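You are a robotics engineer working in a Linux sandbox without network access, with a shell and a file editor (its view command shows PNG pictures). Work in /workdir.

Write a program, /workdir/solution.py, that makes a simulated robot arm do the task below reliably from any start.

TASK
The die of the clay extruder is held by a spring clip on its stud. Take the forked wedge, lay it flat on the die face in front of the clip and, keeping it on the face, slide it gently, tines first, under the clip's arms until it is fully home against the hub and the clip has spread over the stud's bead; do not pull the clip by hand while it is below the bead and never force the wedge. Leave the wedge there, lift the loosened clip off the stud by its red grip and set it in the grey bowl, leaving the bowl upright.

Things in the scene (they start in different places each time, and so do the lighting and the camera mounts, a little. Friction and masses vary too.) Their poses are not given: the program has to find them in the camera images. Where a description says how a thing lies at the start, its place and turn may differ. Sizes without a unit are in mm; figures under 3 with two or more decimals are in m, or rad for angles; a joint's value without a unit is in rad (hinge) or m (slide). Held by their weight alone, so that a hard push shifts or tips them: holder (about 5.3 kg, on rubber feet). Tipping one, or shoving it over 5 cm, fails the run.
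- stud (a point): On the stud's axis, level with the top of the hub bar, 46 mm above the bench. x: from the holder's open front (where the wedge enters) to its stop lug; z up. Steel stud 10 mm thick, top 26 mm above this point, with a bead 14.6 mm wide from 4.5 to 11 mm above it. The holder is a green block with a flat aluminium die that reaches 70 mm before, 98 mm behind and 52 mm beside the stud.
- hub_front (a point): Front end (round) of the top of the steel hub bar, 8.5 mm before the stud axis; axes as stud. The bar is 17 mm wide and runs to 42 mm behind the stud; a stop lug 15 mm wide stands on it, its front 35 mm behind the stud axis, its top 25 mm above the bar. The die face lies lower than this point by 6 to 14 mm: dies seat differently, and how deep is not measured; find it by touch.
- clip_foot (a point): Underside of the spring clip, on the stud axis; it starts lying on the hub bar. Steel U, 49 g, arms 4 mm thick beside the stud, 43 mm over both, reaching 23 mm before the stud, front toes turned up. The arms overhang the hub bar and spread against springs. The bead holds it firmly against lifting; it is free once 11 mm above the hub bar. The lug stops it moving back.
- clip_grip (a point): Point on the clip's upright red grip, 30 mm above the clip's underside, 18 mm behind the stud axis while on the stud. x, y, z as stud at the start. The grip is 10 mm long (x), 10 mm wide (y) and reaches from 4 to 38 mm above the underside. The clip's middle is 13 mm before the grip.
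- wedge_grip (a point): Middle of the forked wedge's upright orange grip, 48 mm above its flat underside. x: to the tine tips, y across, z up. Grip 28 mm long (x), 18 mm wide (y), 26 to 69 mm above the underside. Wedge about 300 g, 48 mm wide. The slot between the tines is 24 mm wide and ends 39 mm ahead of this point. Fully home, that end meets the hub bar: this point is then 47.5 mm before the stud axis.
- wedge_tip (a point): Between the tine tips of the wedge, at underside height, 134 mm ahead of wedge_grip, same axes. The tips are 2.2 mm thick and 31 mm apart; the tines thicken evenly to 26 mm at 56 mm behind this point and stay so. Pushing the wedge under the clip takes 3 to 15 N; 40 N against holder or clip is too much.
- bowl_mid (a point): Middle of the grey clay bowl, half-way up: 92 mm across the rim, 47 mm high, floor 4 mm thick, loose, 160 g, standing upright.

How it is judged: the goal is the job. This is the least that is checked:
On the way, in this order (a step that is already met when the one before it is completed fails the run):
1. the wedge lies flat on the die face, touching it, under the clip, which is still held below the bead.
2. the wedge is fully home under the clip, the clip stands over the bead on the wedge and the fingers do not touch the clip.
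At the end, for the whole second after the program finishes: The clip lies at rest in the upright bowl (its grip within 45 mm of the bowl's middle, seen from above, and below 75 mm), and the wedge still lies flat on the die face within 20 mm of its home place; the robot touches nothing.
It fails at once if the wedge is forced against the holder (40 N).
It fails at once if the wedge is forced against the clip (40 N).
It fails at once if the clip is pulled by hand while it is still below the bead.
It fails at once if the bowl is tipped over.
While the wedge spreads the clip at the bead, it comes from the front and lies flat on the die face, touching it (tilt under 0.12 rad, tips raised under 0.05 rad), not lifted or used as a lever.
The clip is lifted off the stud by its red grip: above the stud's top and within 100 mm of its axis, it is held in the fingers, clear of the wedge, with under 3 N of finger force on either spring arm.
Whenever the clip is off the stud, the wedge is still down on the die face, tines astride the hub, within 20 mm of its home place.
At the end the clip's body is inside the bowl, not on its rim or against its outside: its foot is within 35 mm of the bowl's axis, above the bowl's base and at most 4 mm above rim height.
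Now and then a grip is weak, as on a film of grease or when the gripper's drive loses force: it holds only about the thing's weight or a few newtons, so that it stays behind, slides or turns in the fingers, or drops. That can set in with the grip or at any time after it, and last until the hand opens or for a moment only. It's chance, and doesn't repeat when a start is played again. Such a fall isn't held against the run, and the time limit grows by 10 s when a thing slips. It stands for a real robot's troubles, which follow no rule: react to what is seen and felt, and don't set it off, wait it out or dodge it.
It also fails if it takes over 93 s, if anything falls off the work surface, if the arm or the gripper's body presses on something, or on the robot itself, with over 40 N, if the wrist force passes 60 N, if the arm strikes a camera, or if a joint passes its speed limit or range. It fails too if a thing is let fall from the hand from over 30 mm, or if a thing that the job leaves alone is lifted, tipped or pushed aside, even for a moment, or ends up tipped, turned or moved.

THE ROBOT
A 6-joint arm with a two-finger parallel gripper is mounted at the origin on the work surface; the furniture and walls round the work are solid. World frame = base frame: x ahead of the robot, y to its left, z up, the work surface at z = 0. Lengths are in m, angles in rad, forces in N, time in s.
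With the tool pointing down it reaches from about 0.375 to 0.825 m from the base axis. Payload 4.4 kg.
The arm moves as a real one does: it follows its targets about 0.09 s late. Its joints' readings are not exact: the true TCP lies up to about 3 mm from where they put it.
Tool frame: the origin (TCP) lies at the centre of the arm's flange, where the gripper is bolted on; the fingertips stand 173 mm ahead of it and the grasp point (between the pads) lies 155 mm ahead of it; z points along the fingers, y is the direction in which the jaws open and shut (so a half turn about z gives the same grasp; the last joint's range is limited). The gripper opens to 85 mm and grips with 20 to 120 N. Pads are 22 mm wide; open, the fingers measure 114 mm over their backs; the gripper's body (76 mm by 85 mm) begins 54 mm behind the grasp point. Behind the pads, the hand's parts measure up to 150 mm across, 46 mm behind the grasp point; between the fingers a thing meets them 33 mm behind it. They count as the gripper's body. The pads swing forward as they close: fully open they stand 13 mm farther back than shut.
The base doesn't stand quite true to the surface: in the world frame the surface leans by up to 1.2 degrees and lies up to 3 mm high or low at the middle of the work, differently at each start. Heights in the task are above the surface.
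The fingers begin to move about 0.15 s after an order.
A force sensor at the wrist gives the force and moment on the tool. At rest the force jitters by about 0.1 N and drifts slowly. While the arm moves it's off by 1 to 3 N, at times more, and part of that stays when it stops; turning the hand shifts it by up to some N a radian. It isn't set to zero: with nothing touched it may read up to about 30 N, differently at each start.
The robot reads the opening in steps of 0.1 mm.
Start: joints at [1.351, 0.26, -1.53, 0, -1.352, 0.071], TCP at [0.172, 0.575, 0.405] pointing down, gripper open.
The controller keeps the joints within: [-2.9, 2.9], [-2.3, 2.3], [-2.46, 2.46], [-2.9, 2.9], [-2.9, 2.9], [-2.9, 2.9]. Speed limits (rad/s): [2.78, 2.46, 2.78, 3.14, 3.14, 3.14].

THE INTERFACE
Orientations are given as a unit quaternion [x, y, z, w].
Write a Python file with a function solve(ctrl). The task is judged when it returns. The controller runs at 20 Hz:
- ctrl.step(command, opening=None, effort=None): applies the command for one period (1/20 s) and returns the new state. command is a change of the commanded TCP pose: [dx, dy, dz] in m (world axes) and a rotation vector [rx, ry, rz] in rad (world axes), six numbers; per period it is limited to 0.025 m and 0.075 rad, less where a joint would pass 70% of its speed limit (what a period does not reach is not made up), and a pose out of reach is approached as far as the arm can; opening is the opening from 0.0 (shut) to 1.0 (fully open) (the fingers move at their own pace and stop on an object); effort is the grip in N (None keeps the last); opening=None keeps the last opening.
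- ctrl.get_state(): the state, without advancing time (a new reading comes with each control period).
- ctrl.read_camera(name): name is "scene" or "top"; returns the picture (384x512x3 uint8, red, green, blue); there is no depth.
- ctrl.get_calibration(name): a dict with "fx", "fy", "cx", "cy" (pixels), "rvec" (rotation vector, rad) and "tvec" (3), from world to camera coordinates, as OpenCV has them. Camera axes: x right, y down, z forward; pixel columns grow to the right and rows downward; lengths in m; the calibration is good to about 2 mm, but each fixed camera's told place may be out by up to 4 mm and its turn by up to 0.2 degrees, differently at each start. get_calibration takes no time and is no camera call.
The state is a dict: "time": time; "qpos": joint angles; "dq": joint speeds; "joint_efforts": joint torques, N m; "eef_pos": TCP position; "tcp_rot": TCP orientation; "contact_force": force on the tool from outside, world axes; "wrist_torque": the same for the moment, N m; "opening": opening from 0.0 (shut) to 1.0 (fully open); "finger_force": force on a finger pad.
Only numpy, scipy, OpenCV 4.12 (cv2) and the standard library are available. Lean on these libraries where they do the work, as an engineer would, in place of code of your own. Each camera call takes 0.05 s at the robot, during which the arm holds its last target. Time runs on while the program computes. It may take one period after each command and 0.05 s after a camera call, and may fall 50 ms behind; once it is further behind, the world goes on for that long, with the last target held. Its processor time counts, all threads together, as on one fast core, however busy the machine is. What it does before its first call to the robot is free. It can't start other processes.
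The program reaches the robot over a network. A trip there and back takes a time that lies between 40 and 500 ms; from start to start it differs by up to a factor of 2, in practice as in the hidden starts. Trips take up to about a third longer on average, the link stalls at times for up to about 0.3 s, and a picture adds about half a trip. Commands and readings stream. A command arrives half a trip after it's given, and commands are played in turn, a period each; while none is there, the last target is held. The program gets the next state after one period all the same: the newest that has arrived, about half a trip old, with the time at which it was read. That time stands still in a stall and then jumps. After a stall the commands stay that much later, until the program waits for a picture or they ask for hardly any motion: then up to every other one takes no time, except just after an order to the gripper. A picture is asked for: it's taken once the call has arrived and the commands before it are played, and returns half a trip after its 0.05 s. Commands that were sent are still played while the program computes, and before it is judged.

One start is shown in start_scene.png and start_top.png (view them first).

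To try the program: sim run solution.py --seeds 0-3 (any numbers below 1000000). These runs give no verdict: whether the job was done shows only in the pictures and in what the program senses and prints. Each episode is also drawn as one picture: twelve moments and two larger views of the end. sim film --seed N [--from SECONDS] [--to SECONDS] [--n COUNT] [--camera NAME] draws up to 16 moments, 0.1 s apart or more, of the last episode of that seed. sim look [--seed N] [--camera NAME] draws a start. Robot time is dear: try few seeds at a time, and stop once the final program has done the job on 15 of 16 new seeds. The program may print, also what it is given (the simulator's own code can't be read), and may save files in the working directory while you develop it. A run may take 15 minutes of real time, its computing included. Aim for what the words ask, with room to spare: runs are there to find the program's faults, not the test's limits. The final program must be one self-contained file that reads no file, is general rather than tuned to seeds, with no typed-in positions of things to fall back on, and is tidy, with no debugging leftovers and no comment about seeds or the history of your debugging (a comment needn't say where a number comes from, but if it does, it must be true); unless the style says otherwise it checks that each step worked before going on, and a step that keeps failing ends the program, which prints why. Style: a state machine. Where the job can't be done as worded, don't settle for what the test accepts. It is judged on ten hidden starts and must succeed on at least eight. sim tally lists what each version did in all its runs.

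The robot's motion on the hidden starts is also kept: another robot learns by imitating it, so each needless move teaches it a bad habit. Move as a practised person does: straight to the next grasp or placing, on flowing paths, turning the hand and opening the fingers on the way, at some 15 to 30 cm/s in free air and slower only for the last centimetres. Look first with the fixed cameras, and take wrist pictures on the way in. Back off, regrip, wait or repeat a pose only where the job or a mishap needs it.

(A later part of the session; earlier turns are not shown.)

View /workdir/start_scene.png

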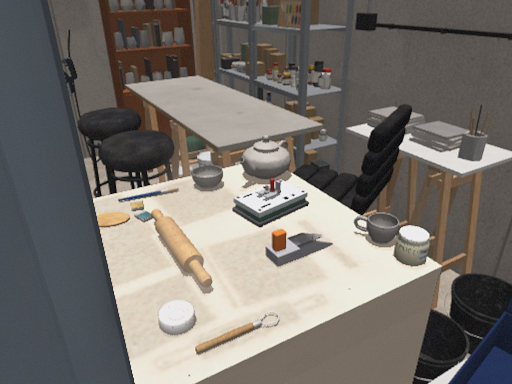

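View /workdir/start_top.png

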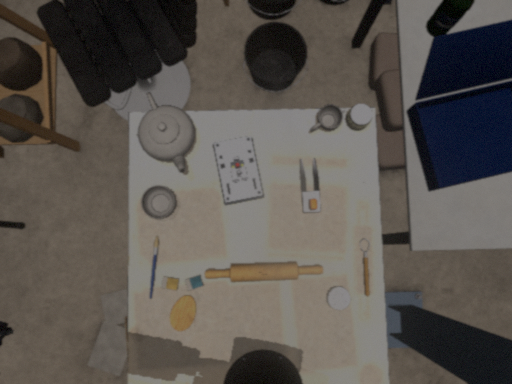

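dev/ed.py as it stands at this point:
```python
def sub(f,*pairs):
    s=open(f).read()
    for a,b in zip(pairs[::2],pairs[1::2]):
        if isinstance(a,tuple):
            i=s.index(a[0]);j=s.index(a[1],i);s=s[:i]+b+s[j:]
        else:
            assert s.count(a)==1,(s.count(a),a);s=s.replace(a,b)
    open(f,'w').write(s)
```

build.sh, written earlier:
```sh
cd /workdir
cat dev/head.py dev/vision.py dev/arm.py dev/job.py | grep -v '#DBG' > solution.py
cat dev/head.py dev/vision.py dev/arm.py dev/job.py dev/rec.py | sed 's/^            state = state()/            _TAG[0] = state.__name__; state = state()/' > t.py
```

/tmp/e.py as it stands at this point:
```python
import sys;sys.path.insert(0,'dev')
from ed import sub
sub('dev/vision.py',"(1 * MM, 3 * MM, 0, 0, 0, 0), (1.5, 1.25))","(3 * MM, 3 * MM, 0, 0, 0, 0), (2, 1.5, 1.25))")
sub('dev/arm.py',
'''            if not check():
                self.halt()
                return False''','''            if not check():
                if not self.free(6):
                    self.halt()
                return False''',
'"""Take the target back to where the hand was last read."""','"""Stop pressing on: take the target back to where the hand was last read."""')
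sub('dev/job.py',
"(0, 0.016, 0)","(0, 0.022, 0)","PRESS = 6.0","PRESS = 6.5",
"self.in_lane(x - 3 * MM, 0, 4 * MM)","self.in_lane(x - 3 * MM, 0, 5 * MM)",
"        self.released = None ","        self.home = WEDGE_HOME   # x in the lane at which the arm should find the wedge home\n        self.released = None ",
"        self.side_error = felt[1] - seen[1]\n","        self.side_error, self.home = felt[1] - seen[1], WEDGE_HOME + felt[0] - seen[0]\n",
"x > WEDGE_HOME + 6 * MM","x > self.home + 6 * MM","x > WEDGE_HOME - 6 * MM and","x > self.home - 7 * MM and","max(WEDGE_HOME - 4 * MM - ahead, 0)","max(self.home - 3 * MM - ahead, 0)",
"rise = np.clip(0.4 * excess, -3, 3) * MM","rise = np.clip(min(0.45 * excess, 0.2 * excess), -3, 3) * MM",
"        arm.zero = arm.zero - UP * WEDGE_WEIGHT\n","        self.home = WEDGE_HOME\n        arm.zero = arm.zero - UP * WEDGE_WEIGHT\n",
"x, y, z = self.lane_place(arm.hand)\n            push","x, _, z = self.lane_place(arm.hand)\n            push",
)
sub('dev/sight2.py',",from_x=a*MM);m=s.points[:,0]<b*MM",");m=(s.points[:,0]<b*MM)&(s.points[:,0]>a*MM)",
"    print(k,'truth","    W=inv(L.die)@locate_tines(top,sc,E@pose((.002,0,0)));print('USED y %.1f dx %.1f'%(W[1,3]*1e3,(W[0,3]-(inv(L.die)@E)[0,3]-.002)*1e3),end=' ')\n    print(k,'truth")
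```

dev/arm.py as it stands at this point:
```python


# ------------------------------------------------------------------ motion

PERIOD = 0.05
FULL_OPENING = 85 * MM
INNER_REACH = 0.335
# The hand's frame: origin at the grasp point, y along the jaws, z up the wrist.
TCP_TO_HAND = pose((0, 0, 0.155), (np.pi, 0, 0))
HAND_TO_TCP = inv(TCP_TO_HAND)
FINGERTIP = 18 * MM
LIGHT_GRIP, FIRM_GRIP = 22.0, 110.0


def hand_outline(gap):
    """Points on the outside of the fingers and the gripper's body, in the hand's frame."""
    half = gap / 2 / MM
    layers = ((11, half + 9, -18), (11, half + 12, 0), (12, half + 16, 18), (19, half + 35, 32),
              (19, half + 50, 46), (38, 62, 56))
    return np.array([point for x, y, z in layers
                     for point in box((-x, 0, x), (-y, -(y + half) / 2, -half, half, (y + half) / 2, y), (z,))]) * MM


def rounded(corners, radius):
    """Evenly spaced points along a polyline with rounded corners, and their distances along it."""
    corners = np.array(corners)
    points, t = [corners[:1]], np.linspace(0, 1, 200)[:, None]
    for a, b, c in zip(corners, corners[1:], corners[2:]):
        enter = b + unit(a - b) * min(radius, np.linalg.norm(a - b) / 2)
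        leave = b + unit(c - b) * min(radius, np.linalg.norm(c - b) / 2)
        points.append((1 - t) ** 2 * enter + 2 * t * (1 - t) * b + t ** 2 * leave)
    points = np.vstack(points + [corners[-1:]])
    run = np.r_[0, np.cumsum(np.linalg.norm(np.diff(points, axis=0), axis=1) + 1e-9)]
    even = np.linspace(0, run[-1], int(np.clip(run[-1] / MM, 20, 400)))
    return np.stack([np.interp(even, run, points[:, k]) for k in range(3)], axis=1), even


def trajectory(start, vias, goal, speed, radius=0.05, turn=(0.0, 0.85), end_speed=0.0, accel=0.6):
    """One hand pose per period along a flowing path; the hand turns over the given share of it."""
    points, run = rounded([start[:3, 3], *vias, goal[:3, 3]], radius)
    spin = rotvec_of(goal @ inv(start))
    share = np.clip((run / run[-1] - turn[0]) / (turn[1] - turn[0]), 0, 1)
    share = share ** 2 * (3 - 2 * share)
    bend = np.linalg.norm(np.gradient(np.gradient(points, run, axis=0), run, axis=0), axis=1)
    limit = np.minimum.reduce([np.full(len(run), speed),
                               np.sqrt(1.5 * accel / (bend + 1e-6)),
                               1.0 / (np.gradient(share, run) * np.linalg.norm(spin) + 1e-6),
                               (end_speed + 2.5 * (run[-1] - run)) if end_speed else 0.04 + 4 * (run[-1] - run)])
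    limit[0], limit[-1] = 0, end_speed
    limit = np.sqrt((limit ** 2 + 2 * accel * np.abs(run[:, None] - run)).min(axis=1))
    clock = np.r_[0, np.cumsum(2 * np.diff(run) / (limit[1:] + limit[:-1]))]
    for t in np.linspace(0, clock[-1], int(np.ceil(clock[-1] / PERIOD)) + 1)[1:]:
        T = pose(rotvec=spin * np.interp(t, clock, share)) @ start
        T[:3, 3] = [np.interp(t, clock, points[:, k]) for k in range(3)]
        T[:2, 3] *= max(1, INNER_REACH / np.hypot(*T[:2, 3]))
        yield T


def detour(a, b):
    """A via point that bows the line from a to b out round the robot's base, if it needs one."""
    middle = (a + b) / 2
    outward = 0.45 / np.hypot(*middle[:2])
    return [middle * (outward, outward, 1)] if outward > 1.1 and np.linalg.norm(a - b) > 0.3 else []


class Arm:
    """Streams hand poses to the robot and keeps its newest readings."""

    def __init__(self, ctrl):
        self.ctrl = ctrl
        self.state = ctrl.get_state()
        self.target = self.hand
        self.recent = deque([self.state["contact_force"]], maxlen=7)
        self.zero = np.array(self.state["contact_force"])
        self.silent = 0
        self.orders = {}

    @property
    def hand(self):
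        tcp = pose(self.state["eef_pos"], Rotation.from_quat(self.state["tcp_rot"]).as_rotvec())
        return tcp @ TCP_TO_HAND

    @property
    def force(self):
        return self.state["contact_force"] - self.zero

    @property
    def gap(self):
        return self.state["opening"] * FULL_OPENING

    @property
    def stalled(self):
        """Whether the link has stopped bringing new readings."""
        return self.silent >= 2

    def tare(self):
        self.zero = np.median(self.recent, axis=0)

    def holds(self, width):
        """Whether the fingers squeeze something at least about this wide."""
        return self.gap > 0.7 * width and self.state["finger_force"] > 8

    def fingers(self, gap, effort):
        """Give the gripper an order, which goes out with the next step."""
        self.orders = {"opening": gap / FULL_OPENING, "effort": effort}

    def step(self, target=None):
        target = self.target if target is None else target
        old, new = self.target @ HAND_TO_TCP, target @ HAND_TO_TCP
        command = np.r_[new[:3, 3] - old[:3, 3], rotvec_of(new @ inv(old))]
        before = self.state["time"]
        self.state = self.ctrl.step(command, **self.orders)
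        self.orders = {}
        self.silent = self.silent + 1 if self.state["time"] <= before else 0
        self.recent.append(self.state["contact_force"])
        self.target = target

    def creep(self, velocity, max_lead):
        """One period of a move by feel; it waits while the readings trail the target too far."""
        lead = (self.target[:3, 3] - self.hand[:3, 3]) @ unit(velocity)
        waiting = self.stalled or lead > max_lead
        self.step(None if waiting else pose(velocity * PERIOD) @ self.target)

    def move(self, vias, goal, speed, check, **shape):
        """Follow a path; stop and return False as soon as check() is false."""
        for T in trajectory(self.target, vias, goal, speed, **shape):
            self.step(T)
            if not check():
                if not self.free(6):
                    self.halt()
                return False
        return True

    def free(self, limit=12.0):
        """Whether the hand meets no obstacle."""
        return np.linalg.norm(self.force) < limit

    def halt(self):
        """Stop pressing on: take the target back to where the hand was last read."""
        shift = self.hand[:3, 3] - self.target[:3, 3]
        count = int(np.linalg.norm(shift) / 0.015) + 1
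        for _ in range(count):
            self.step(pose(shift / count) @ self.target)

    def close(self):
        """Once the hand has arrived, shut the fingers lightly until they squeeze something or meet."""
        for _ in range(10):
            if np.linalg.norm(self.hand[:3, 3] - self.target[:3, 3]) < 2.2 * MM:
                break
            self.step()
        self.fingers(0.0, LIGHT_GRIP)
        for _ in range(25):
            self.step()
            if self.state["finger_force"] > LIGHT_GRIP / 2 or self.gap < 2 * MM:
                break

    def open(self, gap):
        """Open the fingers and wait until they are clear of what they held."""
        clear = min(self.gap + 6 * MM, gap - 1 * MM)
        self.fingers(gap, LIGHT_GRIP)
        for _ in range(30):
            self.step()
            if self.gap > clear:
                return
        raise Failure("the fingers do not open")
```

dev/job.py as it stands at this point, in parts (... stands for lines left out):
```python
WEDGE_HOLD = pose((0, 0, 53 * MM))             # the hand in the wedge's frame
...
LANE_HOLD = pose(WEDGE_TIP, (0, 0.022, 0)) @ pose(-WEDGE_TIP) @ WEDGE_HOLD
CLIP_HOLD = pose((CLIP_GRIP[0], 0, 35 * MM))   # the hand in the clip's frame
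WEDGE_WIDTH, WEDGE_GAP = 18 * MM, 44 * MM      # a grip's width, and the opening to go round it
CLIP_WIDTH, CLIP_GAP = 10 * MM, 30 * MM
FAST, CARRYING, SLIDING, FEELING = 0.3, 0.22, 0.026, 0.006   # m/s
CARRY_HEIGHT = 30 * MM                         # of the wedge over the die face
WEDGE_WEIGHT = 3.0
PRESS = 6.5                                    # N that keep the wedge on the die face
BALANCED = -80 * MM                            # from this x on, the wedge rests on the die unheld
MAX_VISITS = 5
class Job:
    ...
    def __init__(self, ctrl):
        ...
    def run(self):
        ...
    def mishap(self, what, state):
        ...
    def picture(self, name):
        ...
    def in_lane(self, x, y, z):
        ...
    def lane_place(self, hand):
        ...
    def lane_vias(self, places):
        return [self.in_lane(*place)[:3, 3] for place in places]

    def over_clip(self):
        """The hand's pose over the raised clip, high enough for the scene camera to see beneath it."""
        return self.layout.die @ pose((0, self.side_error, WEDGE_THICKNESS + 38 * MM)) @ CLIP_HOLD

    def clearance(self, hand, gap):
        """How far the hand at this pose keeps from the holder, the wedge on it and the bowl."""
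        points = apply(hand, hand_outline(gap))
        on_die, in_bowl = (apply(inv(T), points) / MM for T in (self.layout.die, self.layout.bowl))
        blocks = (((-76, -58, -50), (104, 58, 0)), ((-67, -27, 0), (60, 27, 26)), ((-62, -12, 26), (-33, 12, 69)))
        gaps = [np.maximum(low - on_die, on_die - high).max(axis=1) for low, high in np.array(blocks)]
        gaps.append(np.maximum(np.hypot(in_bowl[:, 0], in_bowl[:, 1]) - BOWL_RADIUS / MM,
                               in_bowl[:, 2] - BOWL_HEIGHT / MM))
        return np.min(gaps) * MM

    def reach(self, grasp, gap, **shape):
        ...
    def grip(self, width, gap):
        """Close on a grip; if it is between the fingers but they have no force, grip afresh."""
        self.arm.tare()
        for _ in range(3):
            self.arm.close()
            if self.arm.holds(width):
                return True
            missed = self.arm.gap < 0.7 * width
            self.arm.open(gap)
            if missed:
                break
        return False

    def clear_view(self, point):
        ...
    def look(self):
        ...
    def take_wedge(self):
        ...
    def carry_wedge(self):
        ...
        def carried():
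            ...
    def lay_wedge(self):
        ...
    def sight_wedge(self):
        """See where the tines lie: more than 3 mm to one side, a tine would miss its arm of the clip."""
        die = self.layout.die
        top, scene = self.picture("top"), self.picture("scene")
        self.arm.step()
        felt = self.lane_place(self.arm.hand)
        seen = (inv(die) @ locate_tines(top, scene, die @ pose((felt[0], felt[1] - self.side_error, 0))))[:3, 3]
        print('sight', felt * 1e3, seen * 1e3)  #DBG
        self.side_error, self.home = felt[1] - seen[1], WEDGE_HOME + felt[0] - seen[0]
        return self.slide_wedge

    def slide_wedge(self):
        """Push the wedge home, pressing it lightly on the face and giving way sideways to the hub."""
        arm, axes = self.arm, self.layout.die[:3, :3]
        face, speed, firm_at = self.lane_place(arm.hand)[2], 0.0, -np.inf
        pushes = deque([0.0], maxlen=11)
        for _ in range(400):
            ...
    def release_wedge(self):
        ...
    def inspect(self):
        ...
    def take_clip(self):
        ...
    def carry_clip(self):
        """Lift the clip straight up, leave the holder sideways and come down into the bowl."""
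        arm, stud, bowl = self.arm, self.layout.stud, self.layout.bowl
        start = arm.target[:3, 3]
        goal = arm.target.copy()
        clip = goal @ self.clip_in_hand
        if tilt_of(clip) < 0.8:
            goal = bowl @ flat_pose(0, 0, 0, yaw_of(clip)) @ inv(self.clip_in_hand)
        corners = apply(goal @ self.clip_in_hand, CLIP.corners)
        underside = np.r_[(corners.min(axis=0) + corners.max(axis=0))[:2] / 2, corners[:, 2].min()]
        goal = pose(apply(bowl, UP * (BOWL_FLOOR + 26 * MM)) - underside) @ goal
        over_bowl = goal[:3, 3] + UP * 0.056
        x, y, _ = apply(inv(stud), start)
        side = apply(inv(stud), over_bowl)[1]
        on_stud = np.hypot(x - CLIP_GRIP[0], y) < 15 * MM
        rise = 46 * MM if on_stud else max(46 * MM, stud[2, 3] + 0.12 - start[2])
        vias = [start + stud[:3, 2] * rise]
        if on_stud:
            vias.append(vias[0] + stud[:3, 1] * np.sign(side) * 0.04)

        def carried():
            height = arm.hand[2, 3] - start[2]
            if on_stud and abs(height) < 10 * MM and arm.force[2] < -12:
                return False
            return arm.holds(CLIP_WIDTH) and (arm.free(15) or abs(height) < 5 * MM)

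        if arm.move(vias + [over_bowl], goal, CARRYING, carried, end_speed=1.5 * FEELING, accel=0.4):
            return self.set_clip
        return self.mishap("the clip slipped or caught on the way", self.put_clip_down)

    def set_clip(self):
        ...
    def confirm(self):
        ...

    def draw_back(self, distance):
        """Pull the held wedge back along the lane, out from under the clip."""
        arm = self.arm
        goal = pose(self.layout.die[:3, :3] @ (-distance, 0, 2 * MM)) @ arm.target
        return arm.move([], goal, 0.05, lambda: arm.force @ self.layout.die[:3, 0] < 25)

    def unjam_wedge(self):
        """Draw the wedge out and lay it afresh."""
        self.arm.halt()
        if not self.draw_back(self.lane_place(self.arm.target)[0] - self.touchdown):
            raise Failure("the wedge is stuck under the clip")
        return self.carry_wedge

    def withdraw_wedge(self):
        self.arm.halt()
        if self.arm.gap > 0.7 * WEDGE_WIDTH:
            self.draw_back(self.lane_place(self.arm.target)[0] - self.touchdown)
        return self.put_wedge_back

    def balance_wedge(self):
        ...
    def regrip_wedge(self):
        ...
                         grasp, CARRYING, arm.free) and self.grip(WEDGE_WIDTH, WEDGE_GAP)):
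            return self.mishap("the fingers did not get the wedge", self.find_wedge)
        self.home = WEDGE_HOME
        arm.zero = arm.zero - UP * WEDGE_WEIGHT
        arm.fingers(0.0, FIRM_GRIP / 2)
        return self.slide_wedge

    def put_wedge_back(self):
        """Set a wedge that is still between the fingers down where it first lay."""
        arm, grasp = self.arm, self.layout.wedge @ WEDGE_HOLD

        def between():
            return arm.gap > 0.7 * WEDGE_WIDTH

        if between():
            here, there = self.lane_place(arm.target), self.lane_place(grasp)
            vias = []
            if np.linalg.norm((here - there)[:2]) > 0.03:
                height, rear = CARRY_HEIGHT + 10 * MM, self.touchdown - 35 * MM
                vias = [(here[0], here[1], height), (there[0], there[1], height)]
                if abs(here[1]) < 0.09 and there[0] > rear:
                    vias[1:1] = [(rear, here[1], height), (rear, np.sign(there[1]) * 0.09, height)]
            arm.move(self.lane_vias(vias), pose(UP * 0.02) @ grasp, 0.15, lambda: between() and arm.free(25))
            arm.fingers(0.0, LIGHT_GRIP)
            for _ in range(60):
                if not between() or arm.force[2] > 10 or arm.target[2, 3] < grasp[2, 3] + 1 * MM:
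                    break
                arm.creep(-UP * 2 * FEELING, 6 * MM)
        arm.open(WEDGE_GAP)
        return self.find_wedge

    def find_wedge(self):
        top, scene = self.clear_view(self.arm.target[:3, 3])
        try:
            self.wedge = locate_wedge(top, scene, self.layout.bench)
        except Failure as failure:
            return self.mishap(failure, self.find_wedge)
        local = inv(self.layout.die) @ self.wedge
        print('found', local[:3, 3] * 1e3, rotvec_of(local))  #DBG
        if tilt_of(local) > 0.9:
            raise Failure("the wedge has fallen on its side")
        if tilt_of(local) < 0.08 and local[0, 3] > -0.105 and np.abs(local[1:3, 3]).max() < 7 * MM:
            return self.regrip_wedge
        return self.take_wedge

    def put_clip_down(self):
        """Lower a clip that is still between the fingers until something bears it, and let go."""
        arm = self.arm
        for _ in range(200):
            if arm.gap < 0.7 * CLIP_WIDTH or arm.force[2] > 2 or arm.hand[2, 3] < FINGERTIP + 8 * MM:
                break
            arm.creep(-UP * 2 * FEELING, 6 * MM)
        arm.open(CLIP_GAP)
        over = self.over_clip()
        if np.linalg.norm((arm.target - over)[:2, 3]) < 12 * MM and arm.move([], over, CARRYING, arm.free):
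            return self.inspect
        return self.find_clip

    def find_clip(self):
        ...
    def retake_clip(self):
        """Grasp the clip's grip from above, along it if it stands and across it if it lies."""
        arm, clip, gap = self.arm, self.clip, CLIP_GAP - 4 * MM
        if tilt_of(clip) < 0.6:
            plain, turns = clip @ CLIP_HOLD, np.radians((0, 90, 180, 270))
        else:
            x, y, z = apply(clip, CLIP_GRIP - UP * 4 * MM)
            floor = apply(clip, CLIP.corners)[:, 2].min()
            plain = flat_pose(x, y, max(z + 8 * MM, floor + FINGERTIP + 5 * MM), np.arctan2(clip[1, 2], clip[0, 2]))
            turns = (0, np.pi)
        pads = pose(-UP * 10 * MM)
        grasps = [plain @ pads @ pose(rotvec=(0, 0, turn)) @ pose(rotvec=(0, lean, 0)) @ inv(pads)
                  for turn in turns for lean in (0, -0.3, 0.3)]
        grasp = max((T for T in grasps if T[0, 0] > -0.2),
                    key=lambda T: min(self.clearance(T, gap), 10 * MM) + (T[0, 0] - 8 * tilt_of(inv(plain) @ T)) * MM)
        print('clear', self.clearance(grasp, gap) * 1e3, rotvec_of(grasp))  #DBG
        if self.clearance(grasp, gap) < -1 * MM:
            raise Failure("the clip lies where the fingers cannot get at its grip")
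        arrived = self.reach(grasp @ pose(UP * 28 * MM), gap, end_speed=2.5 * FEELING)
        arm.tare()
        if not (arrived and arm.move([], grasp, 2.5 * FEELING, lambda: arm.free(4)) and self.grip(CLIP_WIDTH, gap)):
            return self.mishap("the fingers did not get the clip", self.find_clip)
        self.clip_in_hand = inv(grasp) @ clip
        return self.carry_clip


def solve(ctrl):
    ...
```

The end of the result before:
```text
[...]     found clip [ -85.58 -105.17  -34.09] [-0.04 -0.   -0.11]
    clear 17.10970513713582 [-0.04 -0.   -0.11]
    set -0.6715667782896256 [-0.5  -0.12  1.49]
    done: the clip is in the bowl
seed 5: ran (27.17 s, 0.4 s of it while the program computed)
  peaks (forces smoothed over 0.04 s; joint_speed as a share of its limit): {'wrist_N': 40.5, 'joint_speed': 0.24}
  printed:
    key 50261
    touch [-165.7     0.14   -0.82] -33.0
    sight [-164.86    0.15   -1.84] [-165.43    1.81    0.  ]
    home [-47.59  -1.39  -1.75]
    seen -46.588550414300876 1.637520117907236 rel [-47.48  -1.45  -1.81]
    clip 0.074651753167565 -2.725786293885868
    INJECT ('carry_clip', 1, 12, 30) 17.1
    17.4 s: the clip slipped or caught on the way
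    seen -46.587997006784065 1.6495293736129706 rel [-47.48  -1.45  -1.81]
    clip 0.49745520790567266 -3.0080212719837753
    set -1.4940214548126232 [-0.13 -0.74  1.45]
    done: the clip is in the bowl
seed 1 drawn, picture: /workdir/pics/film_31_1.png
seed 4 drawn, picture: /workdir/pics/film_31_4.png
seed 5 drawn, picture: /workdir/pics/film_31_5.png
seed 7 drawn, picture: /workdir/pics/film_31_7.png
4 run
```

```bash
cd /workdir; cat > dev/tail.py <<'E'
import pickle,numpy as np,sys
np.set_printoptions(precision=1,suppress=True,linewidth=200)
L=[s for s in pickle.load(open(f'runs/{sys.argv[1]}.pkl','rb'))['log'] if float(sys.argv[2])<s['time']<float(sys.argv[3])];z=L[0]['contact_force'];m=L[0]['wrist_torque']
for s in L[::int(sys.argv[4]) if len(sys.argv)>4 else 1]:print(s['tag'],round(s['time'],2),s['eef_pos']*1e3,s['cmd'][:3]*1e3,s['contact_force']-z,(s['wrist_torque']-m).round(2).tolist(),round(s['opening']*85,1),round(s['finger_force'],1),s['op'])
E
python3 dev/tail.py 44549 3.5 6; python3 dev/tail.py 50261 16.9 19;sim film --seed 1 --from 5.3 --to 6.4 --n 12
```

View /workdir/pics/film_31_1.png

```text
take_wedge 3.53 [428.5 288.9 212.1] [0. 0. 0.] [0. 0. 0.] [0.0, 0.0, 0.0] 44.0 0.0 None
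take_wedge 3.58 [428.4 289.  212.1] [0. 0. 0.] [-0.2  0.1 -0.3] [0.01, -0.0, -0.0] 41.6 0.0 None
take_wedge 3.63 [428.4 289.  212.1] [0. 0. 0.] [-0.1  0.  -0.3] [-0.0, 0.0, -0.0] 34.5 0.0 None
take_wedge 3.68 [428.4 289.  212.1] [0. 0. 0.] [-0.2  0.1 -0.2] [0.01, 0.0, 0.0] 27.1 0.0 None
take_wedge 3.73 [428.3 289.  212.1] [0. 0. 0.] [ 0.1  0.7 -0.4] [0.06, -0.01, -0.0] 19.6 0.0 None
take_wedge 3.78 [428.4 289.  212.1] [0. 0. 0.] [0.9 0.7 9.6] [-0.03, -0.32, 0.03] 17.8 22.9 None
carry_wedge 3.83 [428.4 289.1 212.2] [ 0.  -0.   0.9] [ 1.1  0.6 10. ] [-0.04, -0.38, 0.03] 17.8 22.9 0.23529411764705882
carry_wedge 3.88 [428.4 289.  212.2] [ 0.  -0.1  2.1] [ 1.3  0.6 10.2] [-0.05, -0.39, 0.03] 17.8 22.9 None
carry_wedge 3.92 [428.4 289.  212.1] [ 0.  -0.1  3.7] [ 1.   0.7 10.1] [-0.04, -0.38, 0.02] 17.8 22.9 None
carry_wedge 3.98 [428.4 289.  212.1] [ 0.  -0.1  5.1] [ 2.  -0.4  4. ] [-0.17, -0.46, 0.03] 17.8 22.1 None
carry_wedge 4.03 [428.5 289.1 212.7] [ 0.1 -0.2  6.6] [ 0.6  0.1 -0.2] [0.01, -0.02, 0.0] 19.4 0.0 None
put_wedge_back 4.08 [428.  288.7 214.3] [-0.   0.1  0.4] [ 0.1  0.6 -1.2] [0.04, -0.02, 0.0] 20.0 0.0 None
put_wedge_back 4.13 [426.8 287.8 217.5] [-0.1  0.3  1. ] [-0.8 -0.2 -1.7] [0.1, -0.01, 0.0] 20.0 0.3 None
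put_wedge_back 4.18 [426.1 287.2 222.1] [-0.   0.1  0.4] [-0.8 -0.8 -0.2] [0.01, 0.04, 0.01] 20.0 0.1 None
put_wedge_back 4.23 [426.2 287.4 226.9] [ 0.   0.  -0.6] [-0.1  0.1  0. ] [0.0, 0.0, 0.0] 20.0 0.0 None
put_wedge_back 4.28 [426.5 287.6 230.6] [ 0.   0.  -0.6] [ 0.  -0.   0.1] [0.01, -0.0, -0.0] 20.0 0.0 None
put_wedge_back 4.33 [426.7 287.8 232.9] [ 0.   0.  -0.6] [-0.4 -0.3 -0.2] [-0.05, 0.04, -0.0] 20.0 0.1 None
put_wedge_back 4.38 [427.1 288.1 233.8] [ 0.   0.  -0.6] [-0.3 -0.3 -0.7] [-0.08, 0.07, 0.0] 20.0 0.2 None
put_wedge_back 4.43 [427.5 288.4 234. ] [ 0.   0.  -0.6] [-0.6 -0.4 -0.3] [-0.11, 0.14, -0.01] 20.0 0.3 None
put_wedge_back 4.48 [427.8 288.7 233.8] [ 0.   0.  -0.6] [-0.2 -0.8  0.6] [-0.18, 0.04, -0.01] 20.0 0.5 None
put_wedge_back 4.53 [427.9 288.8 233. ] [ 0.   0.  -0.6] [-0.3  0.2  0. ] [0.01, -0.01, -0.0] 20.0 0.0 None
put_wedge_back 4.58 [427.8 288.7 231.8] [ 0.   0.  -0.6] [-0.2  0.3 -0.2] [0.0, 0.0, 0.0] 20.0 0.0 None
put_wedge_back 4.63 [427.6 288.5 230.3] [ 0.   0.  -0.6] [-0.4  0.4 -0.2] [0.01, 0.0, -0.0] 20.0 0.0 None
put_wedge_back 4.68 [427.4 288.3 228.8] [ 0.   0.  -0.6] [ 0.2  0.1 -0.3] [0.01, 0.0, 0.0] 20.0 0.0 None
put_wedge_back 4.73 [427.3 288.2 227.4] [ 0.   0.  -0.6] [-0.3  0.2  0.2] [-0.0, 0.01, 0.0] 20.0 0.0 None
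put_wedge_back 4.78 [427.5 288.4 226.6] [ 0.   0.  -0.6] [-0.2  0.3 -0.1] [0.02, 0.0, 0.0] 20.0 0.0 None
put_wedge_back 4.83 [427.7 288.5 225.8] [ 0.   0.  -0.6] [-0.4  0.2 -0.3] [0.0, -0.01, 0.0] 20.0 0.0 None
put_wedge_back 4.88 [428.  288.7 225.3] [ 0.   0.  -0.6] [-0.2  0.   0. ] [0.0, 0.0, -0.0] 20.0 0.0 None
put_wedge_back 4.92 [428.1 288.8 225. ] [ 0.   0.  -0.6] [-0.2 -0.1 -0. ] [0.01, -0.0, 0.0] 20.0 0.0 None
put_wedge_back 4.98 [428.3 289.  224.7] [ 0.   0.  -0.6] [-0.1  0.1  0.4] [0.0, 0.0, -0.0] 20.0 0.0 None
put_wedge_back 5.03 [428.5 289.2 224.5] [ 0.   0.  -0.6] [-0.2  0.   0. ] [0.01, -0.0, -0.0] 20.0 0.0 None
put_wedge_back 5.08 [428.7 289.3 224.1] [ 0.   0.  -0.6] [-0.2  0.2  0.1] [0.0, 0.0, -0.0] 20.0 0.0 None
put_wedge_back 5.13 [428.8 289.3 223.7] [ 0.   0.  -0.6] [-0.6 -1.1  1. ] [-0.18, 0.05, -0.01] 20.0 0.5 None
put_wedge_back 5.17 [428.9 289.4 223.4] [ 0.   0.  -0.6] [-0.4 -1.3  0.9] [-0.19, 0.05, -0.01] 20.0 0.5 None
put_wedge_back 5.23 [429.  289.6 222.7] [ 0.   0.  -0.6] [-0.5 -0.9  1. ] [-0.19, 0.05, -0.02] 20.0 0.5 None
put_wedge_back 5.28 [429.  289.6 222. ] [ 0.   0.  -0.6] [-0.6 -1.1  1. ] [-0.2, 0.03, -0.01] 20.0 0.5 None
put_wedge_back 5.33 [429.1 289.7 221.4] [ 0.   0.  -0.6] [-0.7 -1.1  1. ] [-0.2, 0.03, -0.02] 20.0 0.5 0.0
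put_wedge_back 5.38 [429.2 289.7 220.8] [ 0.   0.  -0.6] [-0.4 -1.1  0.8] [-0.2, 0.04, -0.02] 20.0 0.5 None
put_wedge_back 5.43 [429.3 289.8 220.2] [ 0.   0.  -0.6] [-0.4 -0.9  0.9] [-0.2, 0.04, -0.01] 20.0 0.5 None
put_wedge_back 5.47 [429.4 289.8 219.7] [ 0.   0.  -0.6] [-0.4 -0.8  0.9] [-0.2, 0.05, -0.01] 20.0 0.5 None
put_wedge_back 5.53 [429.5 289.9 219.2] [ 0.   0.  -0.6] [-4.   2.6 26.8] [0.03, 0.42, -0.22] 17.8 17.8 None
take_clip 16.95 [631.2 -57.8 253.5] [0. 0. 0.] [0. 0. 0.] [0.0, 0.0, 0.0] 25.3 0.0 None
take_clip 17.0 [631.2 -57.9 253.6] [0. 0. 0.] [ 0.2  0.2 -0.1] [0.0, 0.01, -0.0] 18.0 0.0 None
take_clip 17.05 [631.2 -57.8 253.6] [0. 0. 0.] [-0.6 -0.4  1.6] [-0.07, 0.17, -0.04] 10.6 4.1 None
take_clip 17.1 [631.2 -57.8 253.6] [0. 0. 0.] [0.5 2.7 4.4] [0.56, -0.09, -0.06] 9.6 23.3 None
carry_clip 17.15 [631.2 -57.8 253.6] [-0.  -0.   0.7] [0.8 2.7 4.2] [0.53, -0.08, -0.07] 9.6 23.3 0.1411764705882353
carry_clip 17.2 [631.2 -57.8 253.6] [-0.  -0.   1.2] [0.4 2.8 4.4] [0.54, -0.08, -0.07] 9.6 23.3 None
carry_clip 17.25 [631.2 -57.8 253.6] [-0.  -0.   2.4] [0.5 2.7 4.5] [0.54, -0.08, -0.06] 9.6 23.3 None
carry_clip 17.3 [631.2 -57.8 253.6] [-0.  -0.1  3.4] [0.6 2.8 4.3] [0.54, -0.08, -0.06] 9.6 23.3 None
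carry_clip 17.35 [631.2 -57.8 253.6] [-0.  -0.1  4.3] [-0.1  0.1  0.1] [0.0, 0.01, -0.01] 11.8 0.0 None
put_clip_down 17.4 [630.9 -57.8 253.8] [ 0.   0.  -0.6] [0.5 0.3 0.2] [-0.01, -0.05, -0.01] 12.0 0.0 None
put_clip_down 17.45 [629.6 -57.8 254.9] [ 0.   0.  -0.6] [-0.3  0.2 -0.5] [-0.01, 0.01, -0.0] 12.0 0.0 None
put_clip_down 17.5 [628.9 -57.7 256.9] [ 0.   0.  -0.6] [-0.2  0.2  0.1] [-0.0, 0.02, -0.0] 12.0 0.0 None
put_clip_down 17.55 [629.1 -57.7 259. ] [ 0.   0.  -0.6] [ 0.  -0.1  0.6] [-0.01, -0.01, -0.0] 12.0 0.0 None
put_clip_down 17.6 [629.3 -57.7 260.6] [ 0.   0.  -0.6] [ 0.2 -0.   0. ] [0.0, -0.01, -0.01] 12.0 0.0 None
put_clip_down 17.65 [629.4 -57.7 261.5] [ 0.   0.  -0.6] [-0.2  0.1 -0.1] [-0.01, -0.02, -0.01] 12.0 0.0 None
put_clip_down 17.7 [629.4 -57.7 261.7] [ 0.   0.  -0.6] [ 0.1  0.  -0.6] [-0.0, -0.02, -0.01] 12.0 0.0 None
put_clip_down 17.75 [629.5 -57.7 261.7] [ 0.   0.  -0.6] [ 0.3  0.3 -0.9] [-0.01, 0.01, -0.01] 12.0 0.0 None
put_clip_down 17.8 [629.8 -57.8 262.1] [ 0.   0.  -0.6] [ 0.1  0.1 -0.5] [-0.01, -0.01, -0.01] 12.0 0.0 None
put_clip_down 17.85 [630.2 -57.7 262.5] [ 0.   0.  -0.6] [-0.  -0.1 -0.3] [-0.01, -0.01, -0.01] 12.0 0.0 None
put_clip_down 17.9 [630.5 -57.8 262.9] [ 0.   0.  -0.6] [ 0.2 -0.1 -0.5] [-0.01, -0.02, -0.01] 12.0 0.0 None
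put_clip_down 17.95 [630.6 -57.8 263. ] [ 0.   0.  -0.6] [ 0.4 -0.  -0.1] [-0.01, -0.01, -0.01] 12.0 0.0 None
put_clip_down 18.0 [630.6 -57.8 262.8] [ 0.   0.  -0.6] [ 0.3  0.1 -0.3] [-0.02, -0.02, -0.02] 12.0 0.0 None
put_clip_down 18.04 [630.6 -57.8 262.4] [ 0.   0.  -0.6] [0.1 0.3 0.1] [-0.02, 0.02, -0.02] 12.0 0.0 None
put_clip_down 18.1 [631.1 -57.8 261.3] [ 0.   0.  -0.6] [ 0.4  0.3 -0. ] [-0.02, -0.01, -0.01] 12.0 0.0 None
put_clip_down 18.14 [631.3 -57.8 260.4] [ 0.   0.  -0.6] [0.3 0.1 0.3] [-0.01, -0.0, -0.01] 12.0 0.0 None
put_clip_down 18.2 [631.4 -57.8 258.9] [ 0.   0.  -0.6] [ 0.  -0.1  0.4] [-0.0, 0.01, -0.0] 12.0 0.0 None
put_clip_down 18.25 [631.6 -57.8 257.8] [ 0.   0.  -0.6] [ 0.1  0.1 -0.3] [-0.01, -0.0, -0.01] 12.0 0.0 None
put_clip_down 18.3 [631.7 -57.8 256.7] [ 0.   0.  -0.6] [-0.2  0.2 -0.2] [0.0, -0.0, -0.01] 12.0 0.0 None
put_clip_down 18.35 [631.8 -57.8 255.9] [ 0.   0.  -0.6] [0.2 0.4 0.1] [0.0, -0.0, -0.01] 12.0 0.0 None
put_clip_down 18.4 [631.9 -57.8 255.3] [ 0.   0.  -0.6] [0.  0.2 0.1] [0.01, 0.0, -0.01] 12.0 0.0 None
put_clip_down 18.45 [632.1 -57.8 254.9] [ 0.   0.  -0.6] [0.2 0.1 0. ] [-0.0, 0.0, -0.02] 12.0 0.0 None
put_clip_down 18.5 [632.3 -57.8 254.6] [ 0.   0.  -0.6] [ 0.4 -0.   0. ] [0.01, 0.0, -0.01] 12.0 0.0 None
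put_clip_down 18.55 [632.5 -57.8 254.3] [ 0.   0.  -0.6] [ 0.4  0.3 -0.2] [-0.0, -0.0, -0.01] 12.0 0.0 None
put_clip_down 18.6 [632.7 -57.8 254. ] [ 0.   0.  -0.6] [0.4 0.2 0.1] [0.01, -0.0, -0.02] 12.0 0.0 None
put_clip_down 18.65 [632.8 -57.9 253.7] [ 0.   0.  -0.6] [0.1 0.1 0.1] [-0.0, 0.01, -0.01] 12.0 0.0 0.0
put_clip_down 18.7 [633.  -57.9 253.4] [ 0.   0.  -0.6] [0.2 0.5 0.1] [-0.0, 0.01, -0.02] 12.0 0.0 None
put_clip_down 18.75 [633.1 -57.9 252.9] [ 0.   0.  -0.6] [ 0.2  0.1 -0.1] [0.01, 0.0, -0.01] 12.0 0.0 None
put_clip_down 18.79 [633.1 -57.9 252.4] [ 0.   0.  -0.6] [0.7 0.2 0.2] [-0.01, -0.01, -0.01] 12.0 0.0 None
put_clip_down 18.85 [632.9 -57.9 251.4] [ 0.   0.  -0.6] [ 0.4  1.2 27.4] [0.27, 0.08, -0.09] 9.8 22.9 None
put_clip_down 18.9 [632.9 -57.9 251. ] [0. 0. 0.] [-1.8  1.6 38.4] [0.36, 0.47, -0.14] 9.8 23.5 0.3529411764705882
put_clip_down 18.95 [633.  -57.9 251. ] [0. 0. 0.] [-3.8  1.7 39.8] [0.34, 0.82, -0.14] 9.8 23.6 None
picture: /workdir/pics/part_4_1.png
```

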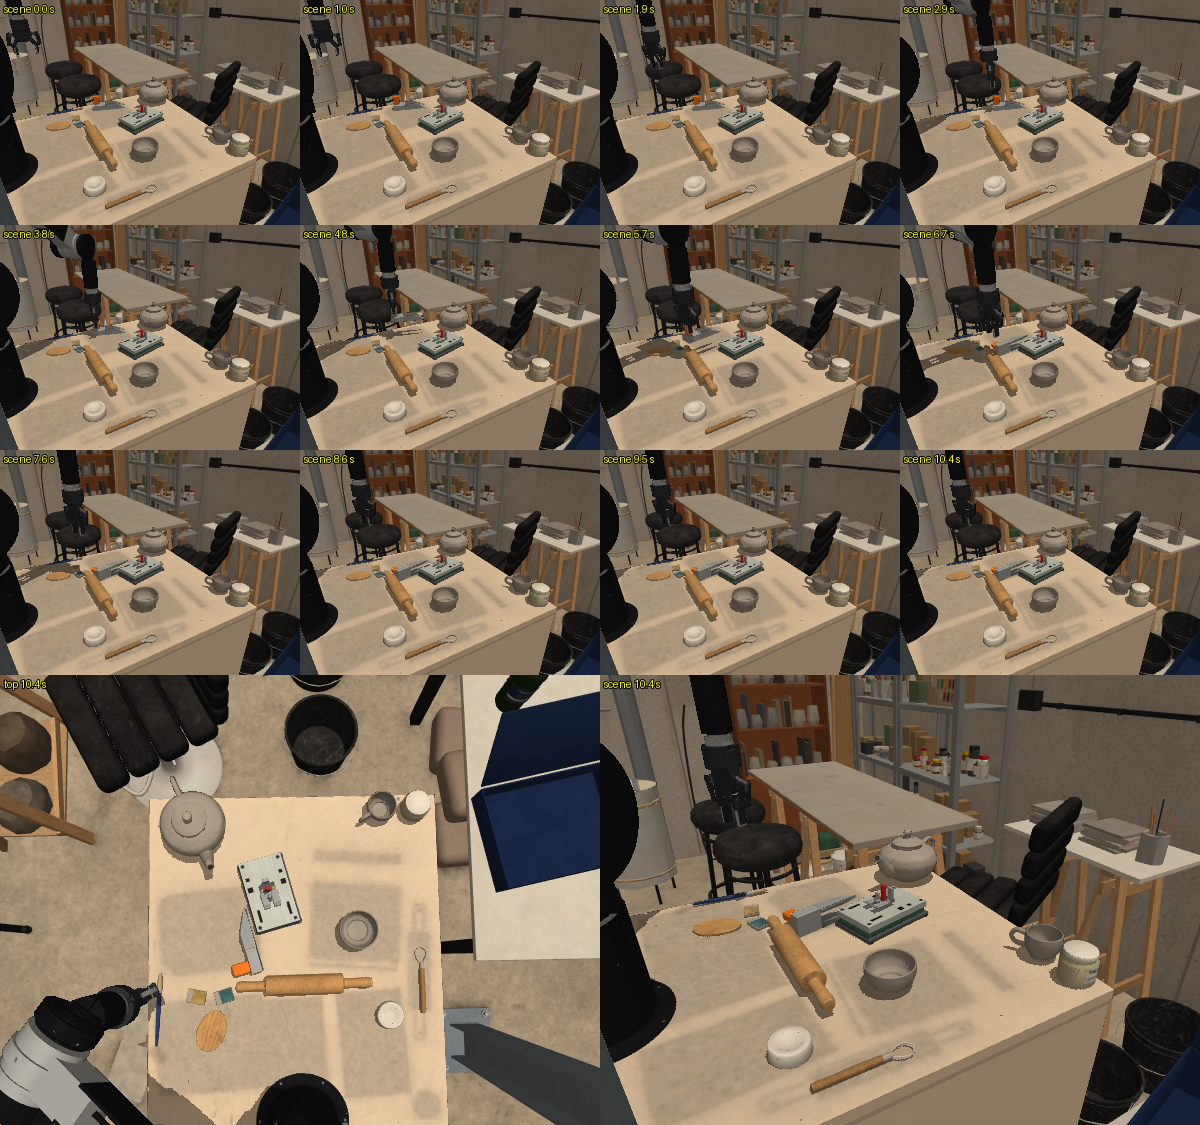

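```bash
cd /workdir; cat > /tmp/e.py <<'E'
import sys;sys.path.insert(0,'dev')
from ed import sub
sub('dev/arm.py',
("    def holds(self","    def fingers("),'''    def spans(self, width):
        """Whether something about this wide is still between the fingers."""
        return self.gap > 0.7 * width

    def holds(self, width):
        return self.spans(width) and self.state["finger_force"] > 8

''')
sub('dev/job.py',
"missed = self.arm.gap < 0.7 * width","missed = not self.arm.spans(width)",
"if self.arm.gap > 0.7 * WEDGE_WIDTH:","if self.arm.spans(WEDGE_WIDTH):",
"return arm.holds(CLIP_WIDTH) and (arm.free(15)","return arm.spans(CLIP_WIDTH) and (arm.free(15)",
"self.put_clip_down)","self.let_clip_go)",
("    def put_clip_down","        over = self.over_clip()"),'''    def let_clip_go(self):
        """The clip is gone or has caught on something: open, and see where it is."""
        arm = self.arm
        arm.open(CLIP_GAP)
''',
("    def put_wedge_back","    def find_wedge"),'''    def put_wedge_back(self):
        """Set a wedge that is still between the fingers down where it first lay."""
        for _ in range(4):
            self.arm.step()
        if self.arm.spans(WEDGE_WIDTH):
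            self.set_wedge_down(WEDGE_HOLD)
        self.arm.open(WEDGE_GAP)
        return self.find_wedge

    def right_wedge(self):
        """Take a wedge that lies on its side by the ends of its grip, and set it down on its underside."""
        arm, gap = self.arm, WEDGE_GAP + 8 * MM
        side = np.sign(self.wedge[2, 1])
        holds = [WEDGE_HOLD @ pose(rotvec=(-side * roll, 0, 0)) @ flat_pose(0, 0, 8 * MM, turn)
                 for roll in (1.0, 1.3, 1.57) for turn in (np.pi / 2, -np.pi / 2)]
        hold = max(holds, key=lambda T: min(self.clearance(self.wedge @ T, gap, wedge_home=False), 10 * MM)
                   + ((self.wedge @ T)[:2, 0] @ unit(self.wedge[:2, 3]) - 4 * tilt_of(T)) * MM)
        if not (self.feel_towards(self.wedge @ hold, gap) and self.grip(WEDGE_WIDTH, gap)):
            return self.mishap("the fingers did not get the wedge", self.find_wedge)
        arm.move([], pose(UP * 0.02) @ arm.target, CARRYING, lambda: True)
        arm.fingers(0.0, FIRM_GRIP)
        self.set_wedge_down(pose(rotvec=(side * 0.35, 0, 0)) @ hold)
        arm.open(gap)
        return self.find_wedge

''',
"    def unjam_wedge",'''    def set_wedge_down(self, hold):
        """Bring the wedge back to its first place, stopping short of the bench: it may hang low."""
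        arm = self.arm
        goal = self.layout.wedge @ pose(UP * 15 * MM) @ hold
        here, there = self.lane_place(arm.target), self.lane_place(goal)

        def carried():
            return arm.spans(WEDGE_WIDTH) and arm.free(22)

        if np.linalg.norm((here - there)[:2]) > 0.02:
            height, rear = CARRY_HEIGHT + 10 * MM, self.touchdown - 35 * MM
            vias = [(here[0], here[1], height), (there[0], there[1], height)]
            if here[1] * np.sign(there[1]) < 0.05 and there[0] > rear:
                vias[1:1] = [(rear, here[1], height), (rear, np.sign(there[1]) * 0.09, height)]
            if not arm.move(self.lane_vias(vias), pose(UP * 0.015) @ goal, 0.15, carried, turn=(0.2, 0.8)):
                return
        if arm.target[2, 3] > goal[2, 3]:
            arm.move([], goal, 0.025, carried)

    def feel_towards(self, grasp, gap):
        """Go to a grasp pose that is known less well, slowly over the last part."""
        arm = self.arm
        if not self.reach(grasp @ pose(UP * 28 * MM), gap, end_speed=2 * FEELING):
            return False
        arm.tare()
        return arm.move([], grasp, 2 * FEELING, lambda: arm.free(4))

    def unjam_wedge''',
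'''        arrived = self.reach(grasp @ pose(UP * 28 * MM), gap, end_speed=2.5 * FEELING)
        arm.tare()
        if not (arrived and arm.move([], grasp, 2.5 * FEELING, lambda: arm.free(4)) and self.grip(CLIP_WIDTH, gap)):''',
'''        if not (self.feel_towards(grasp, gap) and self.grip(CLIP_WIDTH, gap)):''',
"arm, clip, gap = self.arm, self.clip, CLIP_GAP - 4 * MM","clip, gap = self.clip, CLIP_GAP - 4 * MM",
'''        if tilt_of(local) > 0.9:
            raise Failure("the wedge has fallen on its side")
''','''        if abs(local[2, 1]) > 0.8:
            return self.right_wedge
        if tilt_of(local) > 0.9:
            raise Failure("the wedge lies so that the hand cannot take it")
''',
"def clearance(self, hand, gap):","def clearance(self, hand, gap, wedge_home=True):",
("        blocks = (((","        gaps.append"),'''        blocks = [((-76, -58, -50), (104, 58, 0)), ((-23, -22, 0), (42, 22, 52))]
        if wedge_home:
            blocks[1:] = [((-67, -27, 0), (60, 27, 26)), ((-62, -12, 26), (-33, 12, 69))]
        gaps = [np.maximum(low - on_die, on_die - high).max(axis=1) for low, high in np.array(blocks)]
''',
"the holder, the wedge on it and the bowl","the holder, what stands on it and the bowl",
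)
E
python3 /tmp/e.py; sh dev/build.sh; cat dev/inj.py >> t.py; cat >> t.py <<'E'
_PLAN={'44549':('carry_wedge',1,24,6),'35949':('carry_wedge',30,26,6),'04669':('slide_wedge',30,18.1,200),'50261':('slide_wedge',66,18.1,200)}
E
sim run t.py --seeds 7,1,4,5
```

```text
seed 7: ran (38.44 s, 1.22 s of it while the program computed)
  peaks (forces smoothed over 0.04 s; joint_speed as a share of its limit): {'wrist_N': 26.3, 'joint_speed': 0.24}
  printed:
    key 44549
    INJECT ('carry_wedge', 1, 24, 6) 3.8417
    4.1 s: the wedge slipped on the way
    found [-143.07  214.29  -39.18] [0.   0.   0.13]
    touch [-166.51    0.2     0.11] -33.0
    sight [-165.05    0.36   -1.49] [-164.37    1.93    0.  ]
    home [-48.47  -1.56  -0.29]
    seen -47.80052913057048 1.718986852634885 rel [-48.46  -1.7   -0.38]
    clip -0.1169313439235431 -0.5581260605146132
    24.2 s: the clip slipped or caught on the way
    found clip [-0.71  0.14 27.64] [-0.05  0.   -0.41]
    clear 16.948372372547546 [-0.05  0.   -0.41]
    set 2.025767209120323 [-0.43 -0.54  2.14]
    done: the clip is in the bowl
seed 1: ran (35.02 s, 3.0 s of it while the program computed)
  peaks (forces smoothed over 0.04 s; joint_speed as a share of its limit): {'wrist_N': 14.69, 'joint_speed': 0.49}
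  printed:
    key 35949
    INJECT ('carry_wedge', 30, 26, 6) 5.4167
    5.7 s: the wedge slipped on the way
    found [-145.23   34.08  -30.86] [-0.   -0.38  0.03]
    12.3 s: the fingers did not get the wedge
    found [-145.08   34.27  -30.85] [-0.   -0.38  0.02]
    18.5 s: the fingers did not get the wedge
    found [-145.1    34.31  -30.74] [ 0.   -0.38  0.02]
    24.6 s: the fingers did not get the wedge
    found [-145.14   34.2   -30.66] [ 0.   -0.38  0.02]
    30.8 s: the fingers did not get the wedge
    found [-145.09   34.21  -30.71] [ 0.   -0.38  0.02]
    stopped: the step take_wedge keeps failing
seed 4: ran (37.81 s, 0.89 s of it while the program computed)
  peaks (forces smoothed over 0.04 s; joint_speed as a share of its limit): {'wrist_N': 16.85, 'joint_speed': 0.44}
  printed:
    key 04669
    touch [-165.83   -0.09   -0.43] -33.0
    sight [-164.73    0.     -1.78] [-163.52    0.21    0.  ]
    INJECT ('slide_wedge', 30, 18.1, 200) 9.5333
    9.8 s: the wedge slipped before the clip was over the bead
    found [-155.26   -3.15  -29.23] [-0.01 -0.33  0.02]
    touch [-167.58    0.2     2.46] -33.0
    sight [-166.94    0.22    1.39] [-166.36   -0.03    0.  ]
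    home [-47.85   0.33   1.34]
    seen -47.25175369053935 1.570180382360925 rel [-47.74   0.23   1.26]
    clip 0.6917167080885411 -1.33486035621172
    set -1.2447000445340861 [-0.48 -0.19  1.44]
    done: the clip is in the bowl
seed 5: ran (28.68 s, 0.39 s of it while the program computed)
  peaks (forces smoothed over 0.04 s; joint_speed as a share of its limit): {'wrist_N': 31.78, 'joint_speed': 0.24}
  printed:
    key 50261
    touch [-165.74    0.16   -0.77] -33.0
    sight [-164.86    0.15   -1.84] [-165.53    1.77   -0.  ]
    INJECT ('slide_wedge', 66, 18.1, 200) 11.4083
    11.7 s: the wedge slipped in the fingers
    seen -87.00194346446533 1.3533453490017915 rel [-67.45  -1.59  -1.55]
    13.9 s: the wedge is not home yet
    home [-43.74  -2.76  -0.47]
    seen -46.53660047237806 0.3980784733988024 rel [-43.6  -2.8  -0.5]
    clip 0.4325766256012553 -2.6710803678279964
    set -1.3312542793893558 [ 0.09 -0.56  1.33]
    done: the clip is in the bowl
seed 1 drawn, picture: /workdir/pics/film_35_1.png
seed 4 drawn, picture: /workdir/pics/film_35_4.png
seed 5 drawn, picture: /workdir/pics/film_35_5.png
seed 7 drawn, picture: /workdir/pics/film_35_7.png
4 run
```

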